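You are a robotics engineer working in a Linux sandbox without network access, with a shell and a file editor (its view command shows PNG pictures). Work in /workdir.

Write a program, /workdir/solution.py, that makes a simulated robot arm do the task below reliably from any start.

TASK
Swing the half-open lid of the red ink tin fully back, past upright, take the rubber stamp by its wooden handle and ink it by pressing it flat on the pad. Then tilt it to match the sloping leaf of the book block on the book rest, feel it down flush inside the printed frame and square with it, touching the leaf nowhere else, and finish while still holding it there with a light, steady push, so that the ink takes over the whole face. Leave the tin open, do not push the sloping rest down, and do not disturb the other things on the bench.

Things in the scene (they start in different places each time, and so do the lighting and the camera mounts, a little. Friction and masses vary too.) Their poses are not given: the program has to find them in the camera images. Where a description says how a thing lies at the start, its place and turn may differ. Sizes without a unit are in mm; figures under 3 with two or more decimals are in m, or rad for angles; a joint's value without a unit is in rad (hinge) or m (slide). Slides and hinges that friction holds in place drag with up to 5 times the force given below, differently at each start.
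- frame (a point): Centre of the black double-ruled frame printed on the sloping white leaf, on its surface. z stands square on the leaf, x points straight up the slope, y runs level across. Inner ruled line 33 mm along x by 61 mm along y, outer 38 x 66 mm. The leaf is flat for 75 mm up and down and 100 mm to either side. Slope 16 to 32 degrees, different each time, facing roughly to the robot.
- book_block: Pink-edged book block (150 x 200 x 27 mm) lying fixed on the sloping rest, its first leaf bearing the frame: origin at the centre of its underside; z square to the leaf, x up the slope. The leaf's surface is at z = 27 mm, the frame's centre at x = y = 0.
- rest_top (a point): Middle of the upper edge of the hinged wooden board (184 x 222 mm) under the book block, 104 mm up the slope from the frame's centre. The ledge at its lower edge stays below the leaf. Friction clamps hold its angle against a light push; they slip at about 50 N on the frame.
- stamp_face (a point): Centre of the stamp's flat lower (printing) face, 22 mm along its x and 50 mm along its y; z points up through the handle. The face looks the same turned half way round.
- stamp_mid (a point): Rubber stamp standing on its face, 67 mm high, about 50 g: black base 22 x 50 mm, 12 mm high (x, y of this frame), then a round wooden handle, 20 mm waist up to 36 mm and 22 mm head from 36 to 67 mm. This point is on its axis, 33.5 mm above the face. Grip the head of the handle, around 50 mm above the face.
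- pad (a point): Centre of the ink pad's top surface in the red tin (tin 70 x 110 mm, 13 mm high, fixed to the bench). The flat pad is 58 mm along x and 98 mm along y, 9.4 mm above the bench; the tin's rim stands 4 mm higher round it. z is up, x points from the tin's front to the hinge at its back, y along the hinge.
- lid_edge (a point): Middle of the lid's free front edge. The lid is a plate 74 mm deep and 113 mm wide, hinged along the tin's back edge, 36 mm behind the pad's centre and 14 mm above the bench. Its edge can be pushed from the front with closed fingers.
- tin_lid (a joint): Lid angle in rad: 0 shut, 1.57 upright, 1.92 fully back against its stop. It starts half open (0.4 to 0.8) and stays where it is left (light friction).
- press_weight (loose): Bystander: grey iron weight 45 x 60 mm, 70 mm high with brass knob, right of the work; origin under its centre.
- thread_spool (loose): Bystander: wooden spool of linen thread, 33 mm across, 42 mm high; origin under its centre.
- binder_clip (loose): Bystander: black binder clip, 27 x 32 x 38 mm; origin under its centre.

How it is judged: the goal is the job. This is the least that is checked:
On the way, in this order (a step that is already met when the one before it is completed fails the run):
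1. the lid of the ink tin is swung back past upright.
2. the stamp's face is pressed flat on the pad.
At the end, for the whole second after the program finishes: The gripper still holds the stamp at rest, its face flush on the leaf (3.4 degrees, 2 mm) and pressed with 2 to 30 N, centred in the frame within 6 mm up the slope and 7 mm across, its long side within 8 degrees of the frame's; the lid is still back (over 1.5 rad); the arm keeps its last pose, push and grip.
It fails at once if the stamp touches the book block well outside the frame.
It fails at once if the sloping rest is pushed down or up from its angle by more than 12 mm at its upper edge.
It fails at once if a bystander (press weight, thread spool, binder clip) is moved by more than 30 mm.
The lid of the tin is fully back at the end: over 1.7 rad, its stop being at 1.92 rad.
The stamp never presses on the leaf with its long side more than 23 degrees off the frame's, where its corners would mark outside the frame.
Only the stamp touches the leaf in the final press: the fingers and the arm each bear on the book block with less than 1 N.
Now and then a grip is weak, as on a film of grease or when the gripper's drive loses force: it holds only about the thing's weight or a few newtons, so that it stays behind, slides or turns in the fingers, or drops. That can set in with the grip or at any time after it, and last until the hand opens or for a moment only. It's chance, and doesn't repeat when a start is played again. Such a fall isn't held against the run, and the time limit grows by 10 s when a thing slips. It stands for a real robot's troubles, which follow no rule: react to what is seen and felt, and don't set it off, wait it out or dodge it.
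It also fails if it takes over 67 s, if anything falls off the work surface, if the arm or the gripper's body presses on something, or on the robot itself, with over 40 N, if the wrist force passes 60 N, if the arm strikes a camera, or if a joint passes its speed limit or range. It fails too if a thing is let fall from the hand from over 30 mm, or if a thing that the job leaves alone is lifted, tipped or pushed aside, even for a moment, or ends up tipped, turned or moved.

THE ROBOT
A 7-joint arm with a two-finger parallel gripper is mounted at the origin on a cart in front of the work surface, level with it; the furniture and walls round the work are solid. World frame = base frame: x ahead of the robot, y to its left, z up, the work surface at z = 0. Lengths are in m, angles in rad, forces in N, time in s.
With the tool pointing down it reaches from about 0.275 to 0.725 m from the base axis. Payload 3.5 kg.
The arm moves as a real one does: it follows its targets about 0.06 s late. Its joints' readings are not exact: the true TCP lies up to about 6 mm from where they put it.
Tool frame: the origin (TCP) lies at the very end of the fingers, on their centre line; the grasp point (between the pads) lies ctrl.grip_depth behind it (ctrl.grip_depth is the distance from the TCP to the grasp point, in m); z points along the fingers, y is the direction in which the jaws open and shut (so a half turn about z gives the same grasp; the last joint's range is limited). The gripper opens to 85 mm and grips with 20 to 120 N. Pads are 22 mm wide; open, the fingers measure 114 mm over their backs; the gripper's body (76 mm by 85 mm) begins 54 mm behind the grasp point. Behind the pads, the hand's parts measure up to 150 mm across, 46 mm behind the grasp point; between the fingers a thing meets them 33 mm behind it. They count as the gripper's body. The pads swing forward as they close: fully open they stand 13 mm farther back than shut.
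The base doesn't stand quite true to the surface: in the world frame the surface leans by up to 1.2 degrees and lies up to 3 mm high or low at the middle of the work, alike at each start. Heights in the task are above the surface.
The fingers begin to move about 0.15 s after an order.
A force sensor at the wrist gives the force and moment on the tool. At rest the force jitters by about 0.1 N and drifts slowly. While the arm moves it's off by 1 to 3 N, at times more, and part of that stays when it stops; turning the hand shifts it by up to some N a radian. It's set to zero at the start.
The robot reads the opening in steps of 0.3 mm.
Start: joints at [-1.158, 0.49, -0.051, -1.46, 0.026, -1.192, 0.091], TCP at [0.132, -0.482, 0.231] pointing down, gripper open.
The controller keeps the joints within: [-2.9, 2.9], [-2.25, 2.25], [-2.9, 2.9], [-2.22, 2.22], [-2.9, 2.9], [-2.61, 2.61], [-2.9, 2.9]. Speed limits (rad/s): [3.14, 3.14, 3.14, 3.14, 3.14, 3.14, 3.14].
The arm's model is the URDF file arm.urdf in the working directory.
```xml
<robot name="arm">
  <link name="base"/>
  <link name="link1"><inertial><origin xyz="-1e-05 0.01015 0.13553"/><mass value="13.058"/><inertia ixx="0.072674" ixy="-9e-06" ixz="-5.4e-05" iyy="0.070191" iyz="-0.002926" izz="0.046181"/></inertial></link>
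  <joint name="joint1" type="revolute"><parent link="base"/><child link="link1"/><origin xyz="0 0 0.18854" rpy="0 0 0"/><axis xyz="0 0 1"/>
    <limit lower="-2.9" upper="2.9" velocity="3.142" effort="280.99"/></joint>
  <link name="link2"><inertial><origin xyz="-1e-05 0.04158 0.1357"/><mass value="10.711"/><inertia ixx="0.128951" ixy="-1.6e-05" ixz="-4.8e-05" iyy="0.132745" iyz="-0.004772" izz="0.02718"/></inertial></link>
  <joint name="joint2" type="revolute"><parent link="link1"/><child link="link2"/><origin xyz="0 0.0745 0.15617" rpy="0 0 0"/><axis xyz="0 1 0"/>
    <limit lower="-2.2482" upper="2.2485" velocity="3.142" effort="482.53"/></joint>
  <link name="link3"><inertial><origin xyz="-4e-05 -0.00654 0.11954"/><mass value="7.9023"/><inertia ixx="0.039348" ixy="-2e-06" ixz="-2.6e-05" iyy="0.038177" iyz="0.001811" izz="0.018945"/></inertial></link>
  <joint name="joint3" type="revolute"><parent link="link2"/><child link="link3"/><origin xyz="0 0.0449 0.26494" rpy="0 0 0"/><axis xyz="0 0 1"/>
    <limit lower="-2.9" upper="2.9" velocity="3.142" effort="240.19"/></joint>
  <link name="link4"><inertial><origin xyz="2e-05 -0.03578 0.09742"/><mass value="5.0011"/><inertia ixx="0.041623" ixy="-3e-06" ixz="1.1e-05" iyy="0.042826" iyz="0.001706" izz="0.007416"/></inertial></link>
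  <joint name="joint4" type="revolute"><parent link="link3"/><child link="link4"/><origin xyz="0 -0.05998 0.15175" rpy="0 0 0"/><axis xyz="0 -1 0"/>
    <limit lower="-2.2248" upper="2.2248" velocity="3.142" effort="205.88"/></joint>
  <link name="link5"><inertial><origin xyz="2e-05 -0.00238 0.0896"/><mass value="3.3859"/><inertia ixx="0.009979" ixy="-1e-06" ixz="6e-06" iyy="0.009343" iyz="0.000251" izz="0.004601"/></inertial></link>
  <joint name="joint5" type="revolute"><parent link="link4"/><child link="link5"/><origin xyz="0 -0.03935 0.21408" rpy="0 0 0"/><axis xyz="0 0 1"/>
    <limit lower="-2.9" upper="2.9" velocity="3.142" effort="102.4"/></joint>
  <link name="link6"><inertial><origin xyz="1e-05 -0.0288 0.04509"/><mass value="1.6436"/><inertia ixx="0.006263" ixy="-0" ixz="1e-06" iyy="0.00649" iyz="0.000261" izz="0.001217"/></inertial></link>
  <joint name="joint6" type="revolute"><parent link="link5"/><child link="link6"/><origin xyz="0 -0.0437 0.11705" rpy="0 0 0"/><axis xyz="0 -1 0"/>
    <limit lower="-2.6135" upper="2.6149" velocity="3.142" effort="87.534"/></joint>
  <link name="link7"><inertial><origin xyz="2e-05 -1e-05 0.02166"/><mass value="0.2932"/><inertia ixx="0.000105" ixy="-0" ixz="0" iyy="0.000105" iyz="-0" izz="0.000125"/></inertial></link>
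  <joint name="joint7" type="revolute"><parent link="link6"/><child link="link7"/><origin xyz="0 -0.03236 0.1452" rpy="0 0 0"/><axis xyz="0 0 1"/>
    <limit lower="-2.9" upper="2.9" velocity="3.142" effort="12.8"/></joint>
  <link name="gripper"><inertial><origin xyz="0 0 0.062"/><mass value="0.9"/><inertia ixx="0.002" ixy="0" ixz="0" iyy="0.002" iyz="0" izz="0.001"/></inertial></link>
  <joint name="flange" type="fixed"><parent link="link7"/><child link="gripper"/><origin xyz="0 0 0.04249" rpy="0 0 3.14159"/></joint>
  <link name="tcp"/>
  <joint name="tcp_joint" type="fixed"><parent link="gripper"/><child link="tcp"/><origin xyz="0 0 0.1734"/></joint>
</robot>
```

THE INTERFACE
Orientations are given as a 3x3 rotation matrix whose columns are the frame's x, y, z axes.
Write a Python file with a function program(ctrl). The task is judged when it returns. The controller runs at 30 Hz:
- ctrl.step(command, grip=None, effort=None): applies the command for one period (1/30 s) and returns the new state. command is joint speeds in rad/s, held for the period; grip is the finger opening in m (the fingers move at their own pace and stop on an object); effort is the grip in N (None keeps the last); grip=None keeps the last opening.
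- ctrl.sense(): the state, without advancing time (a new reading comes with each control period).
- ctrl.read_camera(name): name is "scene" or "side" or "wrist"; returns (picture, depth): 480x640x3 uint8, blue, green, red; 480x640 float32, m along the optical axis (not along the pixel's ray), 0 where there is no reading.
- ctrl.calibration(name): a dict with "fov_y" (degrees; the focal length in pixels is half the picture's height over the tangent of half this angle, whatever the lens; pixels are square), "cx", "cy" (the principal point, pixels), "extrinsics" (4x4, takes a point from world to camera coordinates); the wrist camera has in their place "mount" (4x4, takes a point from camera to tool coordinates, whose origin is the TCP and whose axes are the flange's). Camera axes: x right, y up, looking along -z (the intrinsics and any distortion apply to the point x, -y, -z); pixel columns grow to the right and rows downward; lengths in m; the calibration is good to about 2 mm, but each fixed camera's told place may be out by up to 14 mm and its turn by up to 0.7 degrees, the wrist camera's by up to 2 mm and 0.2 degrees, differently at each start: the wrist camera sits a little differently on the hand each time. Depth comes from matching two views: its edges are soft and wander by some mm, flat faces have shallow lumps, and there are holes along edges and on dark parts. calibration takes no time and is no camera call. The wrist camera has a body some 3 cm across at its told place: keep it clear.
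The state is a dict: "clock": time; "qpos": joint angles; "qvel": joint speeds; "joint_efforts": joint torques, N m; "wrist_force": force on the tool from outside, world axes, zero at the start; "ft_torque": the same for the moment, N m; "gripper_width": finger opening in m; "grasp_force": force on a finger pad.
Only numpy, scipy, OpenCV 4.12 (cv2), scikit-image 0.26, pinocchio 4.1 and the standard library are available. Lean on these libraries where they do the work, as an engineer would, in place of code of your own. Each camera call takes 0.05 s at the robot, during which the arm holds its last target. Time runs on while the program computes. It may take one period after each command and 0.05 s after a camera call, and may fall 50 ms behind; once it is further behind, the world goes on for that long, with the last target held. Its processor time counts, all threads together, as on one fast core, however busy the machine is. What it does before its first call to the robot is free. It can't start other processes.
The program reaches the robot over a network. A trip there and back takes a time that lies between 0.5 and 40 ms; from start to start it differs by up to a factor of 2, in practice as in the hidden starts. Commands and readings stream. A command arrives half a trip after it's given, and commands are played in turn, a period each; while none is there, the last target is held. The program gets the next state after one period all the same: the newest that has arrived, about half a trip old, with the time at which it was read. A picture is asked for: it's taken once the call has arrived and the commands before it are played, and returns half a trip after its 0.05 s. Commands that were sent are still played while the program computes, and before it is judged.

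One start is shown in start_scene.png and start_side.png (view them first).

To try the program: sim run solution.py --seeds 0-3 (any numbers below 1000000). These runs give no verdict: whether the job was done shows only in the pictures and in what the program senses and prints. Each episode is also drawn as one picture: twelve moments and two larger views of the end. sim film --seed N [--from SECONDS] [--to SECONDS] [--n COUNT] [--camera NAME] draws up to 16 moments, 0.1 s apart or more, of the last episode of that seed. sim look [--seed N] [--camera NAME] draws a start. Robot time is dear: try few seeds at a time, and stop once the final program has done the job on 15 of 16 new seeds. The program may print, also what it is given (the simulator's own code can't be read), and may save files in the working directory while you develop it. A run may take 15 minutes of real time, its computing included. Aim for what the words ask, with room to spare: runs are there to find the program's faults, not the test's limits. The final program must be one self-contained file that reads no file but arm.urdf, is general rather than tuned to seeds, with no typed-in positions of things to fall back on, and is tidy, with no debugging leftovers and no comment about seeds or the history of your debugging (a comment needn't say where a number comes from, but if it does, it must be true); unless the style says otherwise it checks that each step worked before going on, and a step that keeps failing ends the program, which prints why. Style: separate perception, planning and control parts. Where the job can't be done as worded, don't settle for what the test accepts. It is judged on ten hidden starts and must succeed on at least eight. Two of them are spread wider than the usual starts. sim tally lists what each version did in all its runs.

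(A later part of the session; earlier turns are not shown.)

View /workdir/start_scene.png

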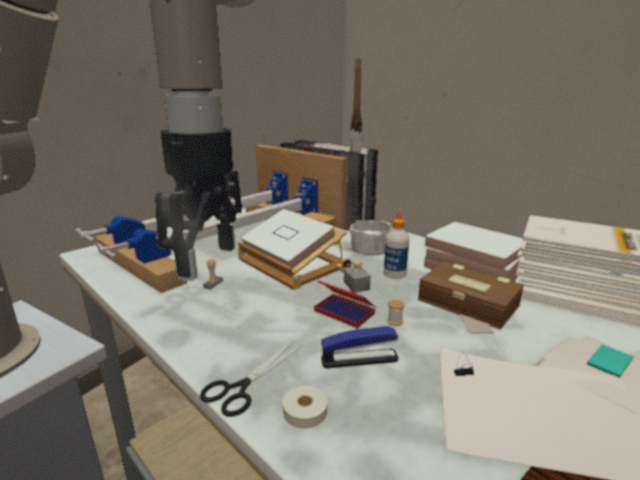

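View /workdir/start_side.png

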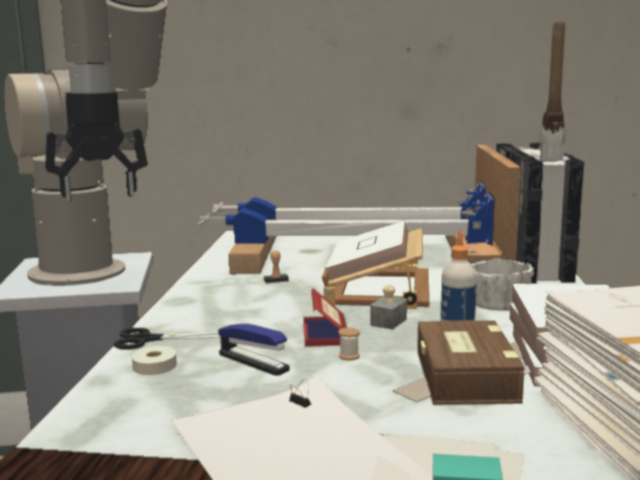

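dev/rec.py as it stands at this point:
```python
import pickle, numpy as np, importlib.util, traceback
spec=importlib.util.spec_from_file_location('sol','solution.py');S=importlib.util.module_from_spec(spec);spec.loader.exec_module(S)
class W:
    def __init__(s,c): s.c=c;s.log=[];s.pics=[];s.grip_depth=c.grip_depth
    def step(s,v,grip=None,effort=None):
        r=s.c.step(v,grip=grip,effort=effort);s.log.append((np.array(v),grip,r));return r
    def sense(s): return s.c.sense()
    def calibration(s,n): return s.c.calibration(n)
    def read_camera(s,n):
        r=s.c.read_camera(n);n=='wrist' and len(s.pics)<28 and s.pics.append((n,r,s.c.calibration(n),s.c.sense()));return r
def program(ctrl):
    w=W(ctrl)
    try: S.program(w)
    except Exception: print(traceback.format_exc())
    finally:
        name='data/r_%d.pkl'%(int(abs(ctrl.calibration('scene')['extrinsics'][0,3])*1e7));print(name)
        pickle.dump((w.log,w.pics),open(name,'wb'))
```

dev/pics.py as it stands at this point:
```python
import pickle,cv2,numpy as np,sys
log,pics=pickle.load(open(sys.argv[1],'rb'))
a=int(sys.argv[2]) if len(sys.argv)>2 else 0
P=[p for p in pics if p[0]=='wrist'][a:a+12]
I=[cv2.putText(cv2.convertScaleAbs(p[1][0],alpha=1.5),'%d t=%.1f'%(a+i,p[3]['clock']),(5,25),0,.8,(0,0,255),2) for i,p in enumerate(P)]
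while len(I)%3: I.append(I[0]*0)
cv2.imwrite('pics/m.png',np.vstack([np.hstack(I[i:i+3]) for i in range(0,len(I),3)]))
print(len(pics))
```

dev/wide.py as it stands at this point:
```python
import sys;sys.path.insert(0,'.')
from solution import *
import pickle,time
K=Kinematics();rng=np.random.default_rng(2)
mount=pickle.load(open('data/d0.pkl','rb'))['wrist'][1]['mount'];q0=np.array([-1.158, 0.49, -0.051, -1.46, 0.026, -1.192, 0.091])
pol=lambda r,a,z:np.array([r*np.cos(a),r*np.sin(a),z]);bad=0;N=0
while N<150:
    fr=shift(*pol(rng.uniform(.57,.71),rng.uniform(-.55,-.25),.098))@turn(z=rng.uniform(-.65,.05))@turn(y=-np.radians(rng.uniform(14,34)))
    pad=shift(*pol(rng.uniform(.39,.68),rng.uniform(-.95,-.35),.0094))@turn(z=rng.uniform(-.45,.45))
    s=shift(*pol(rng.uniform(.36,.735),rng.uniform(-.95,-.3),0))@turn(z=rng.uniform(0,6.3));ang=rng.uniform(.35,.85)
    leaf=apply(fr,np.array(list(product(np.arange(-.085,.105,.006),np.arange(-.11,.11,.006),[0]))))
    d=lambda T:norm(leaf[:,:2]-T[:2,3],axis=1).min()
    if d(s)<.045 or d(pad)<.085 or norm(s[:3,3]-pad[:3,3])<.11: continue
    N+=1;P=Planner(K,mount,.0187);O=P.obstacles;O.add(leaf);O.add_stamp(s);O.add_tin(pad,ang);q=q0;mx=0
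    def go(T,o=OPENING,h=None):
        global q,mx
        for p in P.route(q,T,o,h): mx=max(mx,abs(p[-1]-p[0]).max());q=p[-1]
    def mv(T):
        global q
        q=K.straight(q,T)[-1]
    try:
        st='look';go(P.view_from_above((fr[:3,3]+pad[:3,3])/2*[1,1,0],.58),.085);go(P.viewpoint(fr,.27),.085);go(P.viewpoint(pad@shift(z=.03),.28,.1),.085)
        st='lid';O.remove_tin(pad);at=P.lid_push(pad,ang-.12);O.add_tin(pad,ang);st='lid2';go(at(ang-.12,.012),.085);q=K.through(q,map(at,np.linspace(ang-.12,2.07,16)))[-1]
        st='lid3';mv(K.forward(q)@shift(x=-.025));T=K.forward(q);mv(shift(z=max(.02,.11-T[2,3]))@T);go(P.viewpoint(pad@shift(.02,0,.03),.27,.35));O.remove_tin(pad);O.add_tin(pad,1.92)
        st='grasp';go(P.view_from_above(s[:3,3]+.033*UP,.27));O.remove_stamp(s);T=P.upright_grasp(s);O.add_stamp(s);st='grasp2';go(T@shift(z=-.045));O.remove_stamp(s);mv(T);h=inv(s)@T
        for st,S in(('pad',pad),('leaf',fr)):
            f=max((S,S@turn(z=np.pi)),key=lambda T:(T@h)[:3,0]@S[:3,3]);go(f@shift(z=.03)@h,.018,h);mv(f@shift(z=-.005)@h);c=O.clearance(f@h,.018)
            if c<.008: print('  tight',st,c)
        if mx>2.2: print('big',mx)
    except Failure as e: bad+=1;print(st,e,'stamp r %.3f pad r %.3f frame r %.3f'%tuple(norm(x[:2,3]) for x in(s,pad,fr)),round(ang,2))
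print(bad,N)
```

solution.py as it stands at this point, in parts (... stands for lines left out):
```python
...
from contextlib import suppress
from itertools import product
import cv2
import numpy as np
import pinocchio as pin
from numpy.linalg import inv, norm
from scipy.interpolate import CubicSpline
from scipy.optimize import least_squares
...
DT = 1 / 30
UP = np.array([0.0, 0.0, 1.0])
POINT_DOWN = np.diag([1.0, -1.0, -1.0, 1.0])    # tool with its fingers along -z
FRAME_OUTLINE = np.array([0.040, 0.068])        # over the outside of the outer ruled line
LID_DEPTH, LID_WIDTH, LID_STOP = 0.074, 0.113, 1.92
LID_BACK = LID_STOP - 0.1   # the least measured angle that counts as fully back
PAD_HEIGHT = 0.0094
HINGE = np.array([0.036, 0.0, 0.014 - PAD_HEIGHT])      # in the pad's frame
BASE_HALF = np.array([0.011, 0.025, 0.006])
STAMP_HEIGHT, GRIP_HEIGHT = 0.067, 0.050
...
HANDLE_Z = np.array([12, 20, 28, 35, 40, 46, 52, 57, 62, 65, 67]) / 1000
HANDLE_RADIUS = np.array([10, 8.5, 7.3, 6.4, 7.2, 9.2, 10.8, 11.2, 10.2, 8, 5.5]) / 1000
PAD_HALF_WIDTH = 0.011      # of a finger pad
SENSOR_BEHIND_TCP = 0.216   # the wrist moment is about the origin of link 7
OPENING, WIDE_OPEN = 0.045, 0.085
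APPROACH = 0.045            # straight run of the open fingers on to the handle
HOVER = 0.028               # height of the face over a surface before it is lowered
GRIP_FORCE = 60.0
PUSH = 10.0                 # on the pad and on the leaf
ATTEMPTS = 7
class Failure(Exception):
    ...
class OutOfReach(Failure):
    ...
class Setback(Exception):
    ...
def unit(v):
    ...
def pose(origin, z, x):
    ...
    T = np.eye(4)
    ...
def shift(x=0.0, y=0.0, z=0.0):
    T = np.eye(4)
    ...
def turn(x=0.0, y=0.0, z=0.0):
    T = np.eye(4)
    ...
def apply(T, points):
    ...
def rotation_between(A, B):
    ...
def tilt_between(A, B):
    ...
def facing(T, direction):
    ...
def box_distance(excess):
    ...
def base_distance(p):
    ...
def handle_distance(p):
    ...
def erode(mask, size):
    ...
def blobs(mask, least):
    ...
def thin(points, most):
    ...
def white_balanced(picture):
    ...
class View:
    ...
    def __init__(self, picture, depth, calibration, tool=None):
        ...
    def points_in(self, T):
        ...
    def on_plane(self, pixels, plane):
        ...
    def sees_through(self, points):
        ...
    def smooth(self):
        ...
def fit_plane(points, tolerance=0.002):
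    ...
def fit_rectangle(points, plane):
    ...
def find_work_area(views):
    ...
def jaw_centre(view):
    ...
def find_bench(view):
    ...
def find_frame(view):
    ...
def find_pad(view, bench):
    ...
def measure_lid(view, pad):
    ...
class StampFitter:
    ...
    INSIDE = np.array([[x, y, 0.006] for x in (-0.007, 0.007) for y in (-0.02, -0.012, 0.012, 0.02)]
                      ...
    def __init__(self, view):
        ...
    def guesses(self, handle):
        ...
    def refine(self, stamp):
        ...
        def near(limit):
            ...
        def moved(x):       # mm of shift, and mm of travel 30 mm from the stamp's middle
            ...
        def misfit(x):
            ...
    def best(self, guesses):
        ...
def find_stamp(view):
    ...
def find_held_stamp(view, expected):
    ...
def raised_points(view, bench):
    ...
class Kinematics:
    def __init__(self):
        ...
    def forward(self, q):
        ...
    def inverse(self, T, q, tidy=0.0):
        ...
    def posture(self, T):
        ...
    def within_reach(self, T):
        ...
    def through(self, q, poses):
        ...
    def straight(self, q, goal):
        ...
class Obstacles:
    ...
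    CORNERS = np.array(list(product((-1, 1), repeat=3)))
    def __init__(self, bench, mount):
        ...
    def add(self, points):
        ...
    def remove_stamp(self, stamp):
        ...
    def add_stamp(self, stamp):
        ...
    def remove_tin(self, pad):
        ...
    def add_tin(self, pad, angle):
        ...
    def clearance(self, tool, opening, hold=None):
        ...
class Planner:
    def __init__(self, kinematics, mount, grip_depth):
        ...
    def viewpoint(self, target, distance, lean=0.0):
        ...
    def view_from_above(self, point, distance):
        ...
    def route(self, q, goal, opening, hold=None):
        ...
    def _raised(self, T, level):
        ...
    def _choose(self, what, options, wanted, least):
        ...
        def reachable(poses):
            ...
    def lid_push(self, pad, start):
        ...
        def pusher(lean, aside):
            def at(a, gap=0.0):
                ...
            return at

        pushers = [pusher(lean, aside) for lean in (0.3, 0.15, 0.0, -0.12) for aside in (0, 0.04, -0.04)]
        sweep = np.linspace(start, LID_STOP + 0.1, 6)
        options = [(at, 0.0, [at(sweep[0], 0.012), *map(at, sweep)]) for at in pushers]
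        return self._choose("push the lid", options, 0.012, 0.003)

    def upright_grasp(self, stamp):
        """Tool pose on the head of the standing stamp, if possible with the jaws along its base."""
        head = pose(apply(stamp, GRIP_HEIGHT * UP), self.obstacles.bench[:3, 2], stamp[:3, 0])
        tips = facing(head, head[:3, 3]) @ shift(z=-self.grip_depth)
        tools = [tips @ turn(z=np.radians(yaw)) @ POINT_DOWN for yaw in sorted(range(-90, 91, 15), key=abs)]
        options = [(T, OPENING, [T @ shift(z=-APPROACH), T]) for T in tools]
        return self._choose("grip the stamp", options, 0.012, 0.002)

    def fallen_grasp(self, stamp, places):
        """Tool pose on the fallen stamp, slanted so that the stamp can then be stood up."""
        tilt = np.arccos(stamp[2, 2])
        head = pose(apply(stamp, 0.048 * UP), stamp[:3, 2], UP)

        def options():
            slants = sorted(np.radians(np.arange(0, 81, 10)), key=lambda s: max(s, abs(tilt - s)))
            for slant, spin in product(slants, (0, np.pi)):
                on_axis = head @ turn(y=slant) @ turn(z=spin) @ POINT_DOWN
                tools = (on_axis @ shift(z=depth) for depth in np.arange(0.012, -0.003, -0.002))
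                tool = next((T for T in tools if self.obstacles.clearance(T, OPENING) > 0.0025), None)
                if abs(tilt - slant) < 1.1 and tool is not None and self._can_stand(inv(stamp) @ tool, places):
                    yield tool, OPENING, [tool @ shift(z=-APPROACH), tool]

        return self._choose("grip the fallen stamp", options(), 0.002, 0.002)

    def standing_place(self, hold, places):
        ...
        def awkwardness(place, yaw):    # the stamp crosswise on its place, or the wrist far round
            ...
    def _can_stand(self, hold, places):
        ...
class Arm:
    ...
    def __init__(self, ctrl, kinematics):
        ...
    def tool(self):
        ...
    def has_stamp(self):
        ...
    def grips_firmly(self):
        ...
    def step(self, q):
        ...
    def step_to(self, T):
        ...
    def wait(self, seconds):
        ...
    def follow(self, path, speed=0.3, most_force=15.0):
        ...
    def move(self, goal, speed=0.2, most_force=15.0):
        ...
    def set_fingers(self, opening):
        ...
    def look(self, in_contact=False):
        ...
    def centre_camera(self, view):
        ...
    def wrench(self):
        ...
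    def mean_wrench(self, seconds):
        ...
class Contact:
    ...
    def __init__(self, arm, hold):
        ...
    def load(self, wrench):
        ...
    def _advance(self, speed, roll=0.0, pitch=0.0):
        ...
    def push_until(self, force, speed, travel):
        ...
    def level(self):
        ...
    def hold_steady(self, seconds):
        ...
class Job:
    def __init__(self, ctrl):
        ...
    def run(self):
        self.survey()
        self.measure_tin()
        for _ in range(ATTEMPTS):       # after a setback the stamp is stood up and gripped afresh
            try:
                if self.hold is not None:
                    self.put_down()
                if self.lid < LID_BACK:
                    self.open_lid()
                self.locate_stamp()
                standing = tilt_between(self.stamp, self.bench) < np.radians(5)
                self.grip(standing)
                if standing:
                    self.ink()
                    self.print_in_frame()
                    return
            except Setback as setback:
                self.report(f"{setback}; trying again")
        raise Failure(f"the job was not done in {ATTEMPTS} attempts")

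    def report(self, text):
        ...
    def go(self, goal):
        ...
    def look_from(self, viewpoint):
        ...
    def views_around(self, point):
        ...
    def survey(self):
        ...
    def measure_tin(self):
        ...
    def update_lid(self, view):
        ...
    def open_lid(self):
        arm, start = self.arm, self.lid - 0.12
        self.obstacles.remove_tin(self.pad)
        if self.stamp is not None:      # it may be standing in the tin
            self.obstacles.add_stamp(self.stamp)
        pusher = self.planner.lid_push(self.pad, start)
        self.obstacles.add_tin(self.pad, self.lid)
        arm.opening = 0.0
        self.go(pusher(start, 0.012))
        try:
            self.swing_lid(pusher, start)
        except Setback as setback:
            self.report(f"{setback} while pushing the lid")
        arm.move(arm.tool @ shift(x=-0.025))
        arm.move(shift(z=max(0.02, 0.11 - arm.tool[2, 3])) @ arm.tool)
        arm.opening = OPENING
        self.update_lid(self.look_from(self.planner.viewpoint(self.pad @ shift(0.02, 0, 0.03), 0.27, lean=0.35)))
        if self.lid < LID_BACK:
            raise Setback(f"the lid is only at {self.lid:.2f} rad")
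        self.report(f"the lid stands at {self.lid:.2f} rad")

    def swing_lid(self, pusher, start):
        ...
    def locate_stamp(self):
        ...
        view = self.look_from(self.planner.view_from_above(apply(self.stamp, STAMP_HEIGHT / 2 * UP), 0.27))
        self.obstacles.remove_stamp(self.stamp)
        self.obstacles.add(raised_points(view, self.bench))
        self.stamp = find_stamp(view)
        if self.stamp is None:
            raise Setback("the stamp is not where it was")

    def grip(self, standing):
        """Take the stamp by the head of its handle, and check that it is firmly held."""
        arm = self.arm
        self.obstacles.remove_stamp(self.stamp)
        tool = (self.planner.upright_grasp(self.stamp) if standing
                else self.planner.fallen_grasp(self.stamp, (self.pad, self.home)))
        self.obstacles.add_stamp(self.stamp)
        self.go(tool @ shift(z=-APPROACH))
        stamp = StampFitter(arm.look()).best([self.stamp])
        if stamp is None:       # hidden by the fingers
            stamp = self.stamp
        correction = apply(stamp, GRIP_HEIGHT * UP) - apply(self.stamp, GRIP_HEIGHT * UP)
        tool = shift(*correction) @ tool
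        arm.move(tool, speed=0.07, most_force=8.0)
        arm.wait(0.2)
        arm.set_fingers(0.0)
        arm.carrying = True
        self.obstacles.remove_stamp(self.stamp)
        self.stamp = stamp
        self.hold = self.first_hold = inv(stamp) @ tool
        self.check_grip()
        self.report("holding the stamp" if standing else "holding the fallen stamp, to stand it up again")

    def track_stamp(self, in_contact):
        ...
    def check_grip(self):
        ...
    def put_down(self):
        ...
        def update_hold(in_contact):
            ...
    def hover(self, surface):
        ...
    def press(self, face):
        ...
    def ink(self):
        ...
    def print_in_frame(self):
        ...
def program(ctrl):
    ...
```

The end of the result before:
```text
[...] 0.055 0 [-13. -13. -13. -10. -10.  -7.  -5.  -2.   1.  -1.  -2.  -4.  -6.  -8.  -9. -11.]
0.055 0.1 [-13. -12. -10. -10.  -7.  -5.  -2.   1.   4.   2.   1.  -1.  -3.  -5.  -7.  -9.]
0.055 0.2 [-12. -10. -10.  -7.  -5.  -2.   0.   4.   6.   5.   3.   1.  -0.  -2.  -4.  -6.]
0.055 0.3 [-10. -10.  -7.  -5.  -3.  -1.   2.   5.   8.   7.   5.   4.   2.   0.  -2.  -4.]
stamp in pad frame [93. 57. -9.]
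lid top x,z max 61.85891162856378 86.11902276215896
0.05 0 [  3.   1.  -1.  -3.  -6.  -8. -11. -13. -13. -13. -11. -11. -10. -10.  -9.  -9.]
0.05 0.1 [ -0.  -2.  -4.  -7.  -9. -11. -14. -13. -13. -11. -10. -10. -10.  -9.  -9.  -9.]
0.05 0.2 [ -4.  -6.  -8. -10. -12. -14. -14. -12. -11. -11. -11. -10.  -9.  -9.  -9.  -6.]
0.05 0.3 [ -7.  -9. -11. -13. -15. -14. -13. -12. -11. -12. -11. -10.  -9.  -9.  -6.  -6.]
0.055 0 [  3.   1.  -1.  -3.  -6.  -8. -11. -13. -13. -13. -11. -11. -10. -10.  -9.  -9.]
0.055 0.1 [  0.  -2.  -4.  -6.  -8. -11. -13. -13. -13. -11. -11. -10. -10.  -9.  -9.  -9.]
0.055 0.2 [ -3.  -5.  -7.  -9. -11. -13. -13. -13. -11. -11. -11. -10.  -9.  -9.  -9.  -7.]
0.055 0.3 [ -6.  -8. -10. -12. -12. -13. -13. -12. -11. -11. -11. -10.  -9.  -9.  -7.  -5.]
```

```bash
cd /workdir; python3 - <<'E'
s=open('solution.py').read()
def rep(a,b):
    global s
    assert s.count(a)==1,(s.count(a),a);s=s.replace(a,b)
def between(a,b,new):
    global s
    i=s.index(a);j=s.index(b,i);s=s[:i]+new+s[j:]
between("    def upright_grasp","    def fallen_grasp",'''    def upright_grasp(self, stamp):
        """Tool pose on the head of the standing stamp.

        If there is room, the hand comes straight down with its jaws along the stamp's base; if not,
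        it turns, and in a narrow gap it leans as well.
        """
        head = pose(apply(stamp, GRIP_HEIGHT * UP), self.obstacles.bench[:3, 2], stamp[:3, 0])
        head = facing(head, head[:3, 3])

        def options(leans, step):
            for lean, yaw in product(leans, np.radians(sorted(range(-90, 91, step), key=abs))):
                tool = head @ turn(z=yaw) @ turn(y=lean) @ shift(z=-self.grip_depth) @ POINT_DOWN
                yield tool, OPENING, [tool @ shift(z=-APPROACH), tool]

        with suppress(Failure):
            return self._choose("grip the stamp", options([0.0], 15), 0.012, 0.004)
        return self._choose("grip the stamp", options([0.3, -0.3, 0.45, -0.45, 0.0], 6), 0.007, 0.001)

''')
between("                standing = tilt_between(self.stamp","            except Setback as setback:\n                self.report(f\"{setback}; trying",'''                if self.grip():
                    self.ink()
                    self.print_in_frame()
                    return
''')
rep('''    def grip(self, standing):
        """Take the stamp by the head of its handle, and check that it is firmly held."""
        arm = self.arm
''','''    def grip(self):
        """Take the stamp firmly by the head of its handle; True if it is held square, fit to print."""
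        arm = self.arm
        standing = tilt_between(self.stamp, self.bench) < np.radians(5)
''')
rep('''        self.report("holding the stamp" if standing else "holding the fallen stamp, to stand it up again")
''','''        square = tilt_between(stamp, tool @ POINT_DOWN) < np.radians(8)
        self.report("holding the stamp" + ("" if square else " at a slant, to stand it up and grip it again"))
        if standing and not square:     # out of the gap, the way the hand came in
            arm.move(tool @ shift(z=-APPROACH), speed=0.08)
        return square
''')
open('solution.py','w').write(s)
E
awk 'length>115' solution.py; sed -i 's/norm(s\[:3,3\]-pad\[:3,3\])<.11/norm(s[:3,3]-pad[:3,3])<.085/' dev/wide.py; python3 dev/wide.py | tail -5; sim run dev/rec.py --seeds 206;  python3 dev/pics.py data/r_6005604.pkl 4
```

View /workdir/pics/m.png

```text
big 2.3419346495442985
  tight pad 0.0074551646885266335
big 2.53335193324963
big 2.3268476490138132
0 150
seed 206: ran (44.65 s, 1.29 s of it while the program computed)
  peaks (forces smoothed over 0.04 s; joint_speed as a share of its limit): {'wrist_N': 22.79, 'joint_speed': 0.56}
  printed:
      3.9 s  found all; the leaf slopes 30.5 degrees
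     11.3 s  the lid stands at 1.94 rad
     16.4 s  holding the stamp at a slant, to stand it up and grip it again
     22.6 s  the hand is free again
     27.5 s  holding the stamp
     35.2 s  inked with 8.5 N; the lid is at 1.91 rad
     43.3 s  printing with 12.2 N: 0.6 mm off the frame's centre, 0.4 degrees off flush, 0.6 degrees off square
    data/r_6005604.pkl
seed 206 drawn, picture: /workdir/pics/film_52_206.png
1 run
16
```

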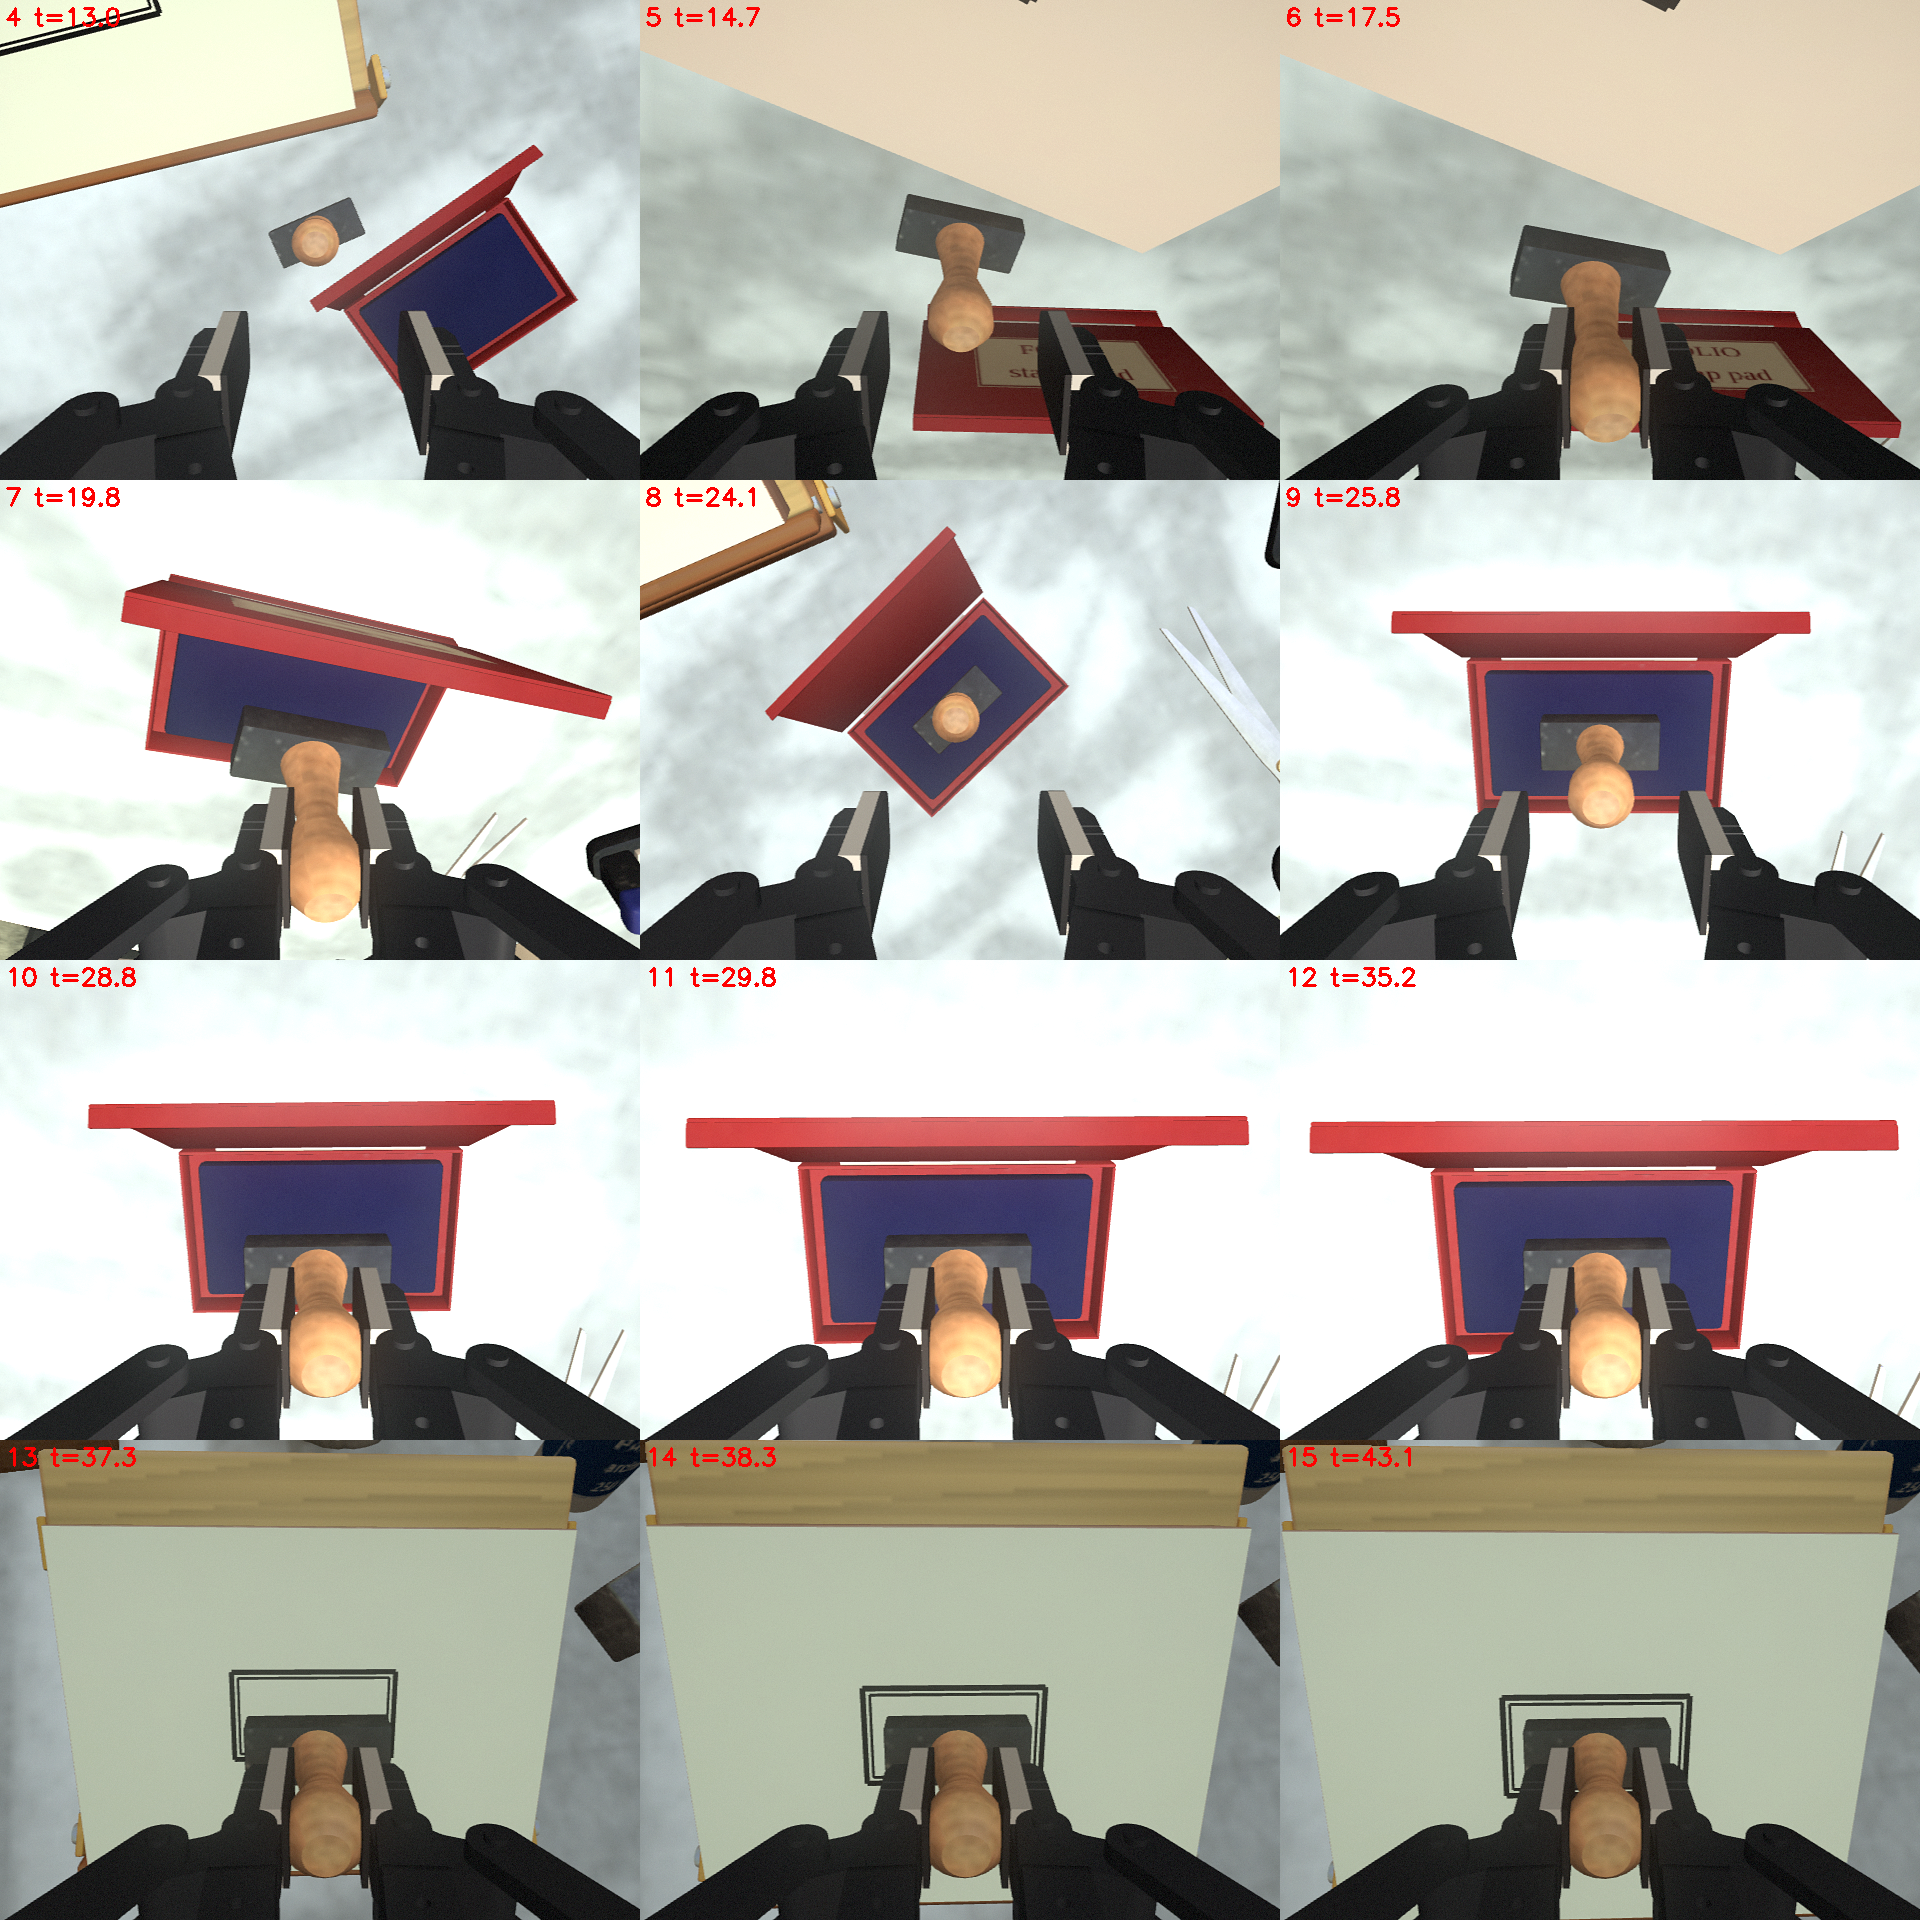

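```bash
cd /workdir; md5sum solution.py; sim run solution.py --seeds 300-307 | grep -v -E "drawn|found all|lid stands"
```

```text
d2a50f24762f0458cf6f0b091cac0f72  solution.py
seed 300: ran (9.37 s, 0.31 s of it while the program computed)
  peaks (forces smoothed over 0.04 s; joint_speed as a share of its limit): {'wrist_N': 1.64, 'joint_speed': 0.55}
  printed:
      8.0 s  stopped: could not find the stamp
seed 301: ran (9.3 s, 0.37 s of it while the program computed)
  peaks (forces smoothed over 0.04 s; joint_speed as a share of its limit): {'wrist_N': 1.69, 'joint_speed': 0.54}
  printed:
      8.0 s  stopped: the tin is not there on a closer look
seed 302: ran (35.78 s, 1.03 s of it while the program computed)
  peaks (forces smoothed over 0.04 s; joint_speed as a share of its limit): {'wrist_N': 23.37, 'joint_speed': 0.62}
  printed:
     17.2 s  holding the stamp
     25.5 s  inked with 10.9 N; the lid is at 1.91 rad
     34.4 s  printing with 10.8 N: 0.0 mm off the frame's centre, 0.2 degrees off flush, 0.5 degrees off square
seed 303: ran (43.09 s, 1.71 s of it while the program computed)
  peaks (forces smoothed over 0.04 s; joint_speed as a share of its limit): {'wrist_N': 19.67, 'joint_speed': 0.54}
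  printed:
     16.6 s  holding the stamp at a slant, to stand it up and grip it again
     22.7 s  the hand is free again
     27.4 s  holding the stamp
     33.0 s  inked with 11.8 N; the lid is at 1.91 rad
     41.8 s  printing with 12.3 N: 1.2 mm off the frame's centre, 0.8 degrees off flush, 0.2 degrees off square
seed 304: ran (34.78 s, 0.86 s of it while the program computed)
  peaks (forces smoothed over 0.04 s; joint_speed as a share of its limit): {'wrist_N': 21.82, 'joint_speed': 0.55}
  printed:
     16.9 s  holding the stamp
     25.1 s  inked with 11.8 N; the lid is at 1.90 rad
     33.5 s  printing with 9.6 N: 0.6 mm off the frame's centre, 0.1 degrees off flush, 0.1 degrees off square
seed 305: ran (49.62 s, 1.63 s of it while the program computed)
  peaks (forces smoothed over 0.04 s; joint_speed as a share of its limit): {'wrist_N': 18.29, 'joint_speed': 0.53}
  printed:
     15.8 s  holding the stamp
     17.7 s  the stamp slipped by 4 mm and 12 degrees; trying again
     21.6 s  the hand is free again
     25.8 s  holding the stamp
     27.1 s  the stamp slipped by 4 mm and 14 degrees; trying again
     31.1 s  the hand is free again
     35.3 s  holding the stamp
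     40.5 s  inked with 16.9 N; the lid is at 1.90 rad
     48.3 s  printing with 8.9 N: 0.6 mm off the frame's centre, 0.3 degrees off flush, 0.2 degrees off square
seed 306: ran (34.86 s, 1.02 s of it while the program computed)
  peaks (forces smoothed over 0.04 s; joint_speed as a share of its limit): {'wrist_N': 23.48, 'joint_speed': 0.6}
  printed:
     16.6 s  holding the stamp
     26.0 s  inked with 10.4 N; the lid is at 1.91 rad
     33.5 s  printing with 10.0 N: 0.4 mm off the frame's centre, 0.3 degrees off flush, 0.2 degrees off square
seed 307: ran (31.84 s, 0.85 s of it while the program computed)
  peaks (forces smoothed over 0.04 s; joint_speed as a share of its limit): {'wrist_N': 20.99, 'joint_speed': 0.55}
  printed:
     15.8 s  holding the stamp
     22.3 s  inked with 8.4 N; the lid is at 1.92 rad
     30.5 s  printing with 9.0 N: 0.4 mm off the frame's centre, 0.0 degrees off flush, 0.0 degrees off square
8 run
```

```bash
cd /workdir; sim run dev/rec.py --seeds 300,301 | grep -E "data|stopped"; f=($(ls -t data/r_* | head -2)); python3 dev/pics.py ${f[0]}; cp pics/m.png pics/w.png; python3 dev/pics.py ${f[1]}; echo ${f[@]}
```

View /workdir/pics/w.png

View /workdir/pics/m.png

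```text
      8.1 s  stopped: could not find the stamp
    data/r_6071229.pkl
      8.0 s  stopped: the tin is not there on a closer look
    data/r_6204947.pkl
5
5
data/r_6071229.pkl data/r_6204947.pkl
```

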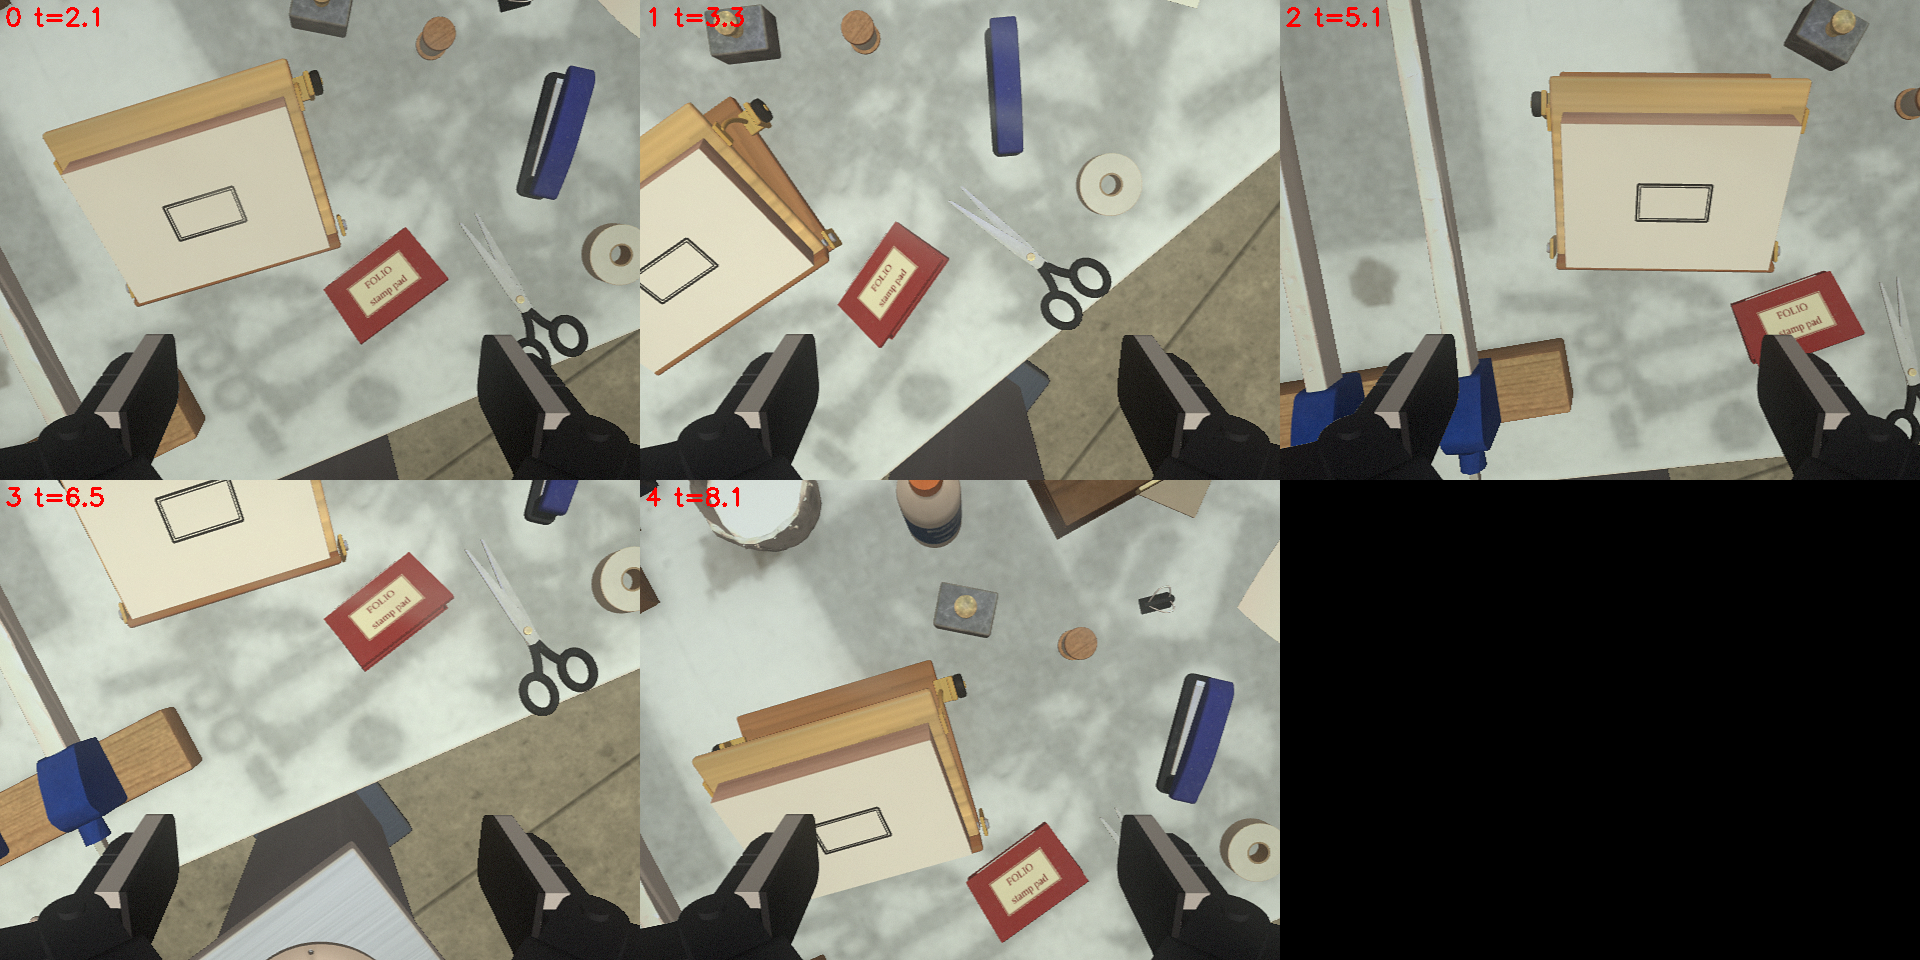

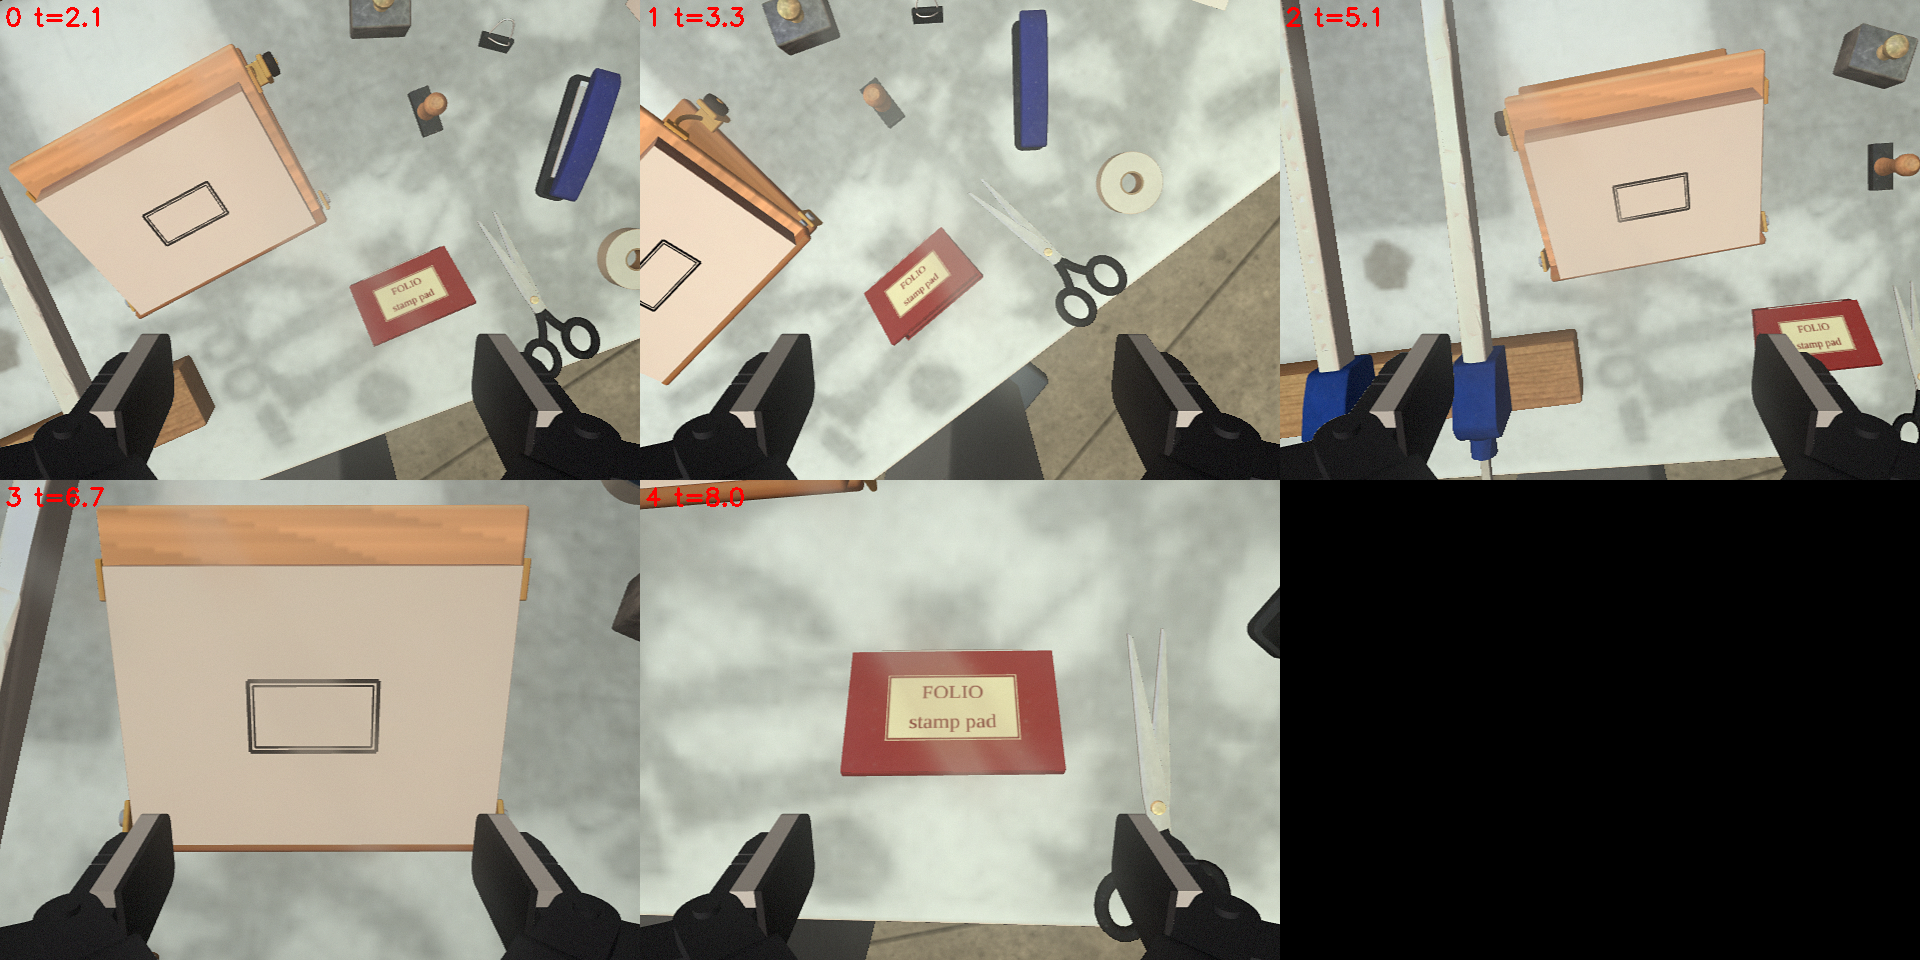

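```bash
cd /workdir; sim look --seed 300; cp pics/look_300.png pics/a.png; sim look --seed 300 --camera side; ls -t pics | head -2; python3 -c "
import cv2,numpy as np,glob,os
f=sorted(glob.glob('pics/look_300*'),key=os.path.getmtime)[-1]
cv2.imwrite('pics/m.png',cv2.resize(np.hstack([cv2.imread('pics/a.png'),cv2.imread(f)]),None,fx=1.5,fy=1.5,interpolation=cv2.INTER_CUBIC))"
```

View /workdir/pics/m.png

```text
picture: /workdir/pics/look_7.png
picture: /workdir/pics/look_8.png
look_8.png
look_7.png
cp: cannot stat 'pics/look_300.png': No such file or directory
Traceback (most recent call last):
  File "<string>", line 3, in <module>
    f=sorted(glob.glob('pics/look_300*'),key=os.path.getmtime)[-1]
      ~~~~~~~~~~~~~~~~~~~~~~~~~~~~~~~~~~~~~~~~~~~~~~~~~~~~~~~~^^^^
IndexError: list index out of range
```

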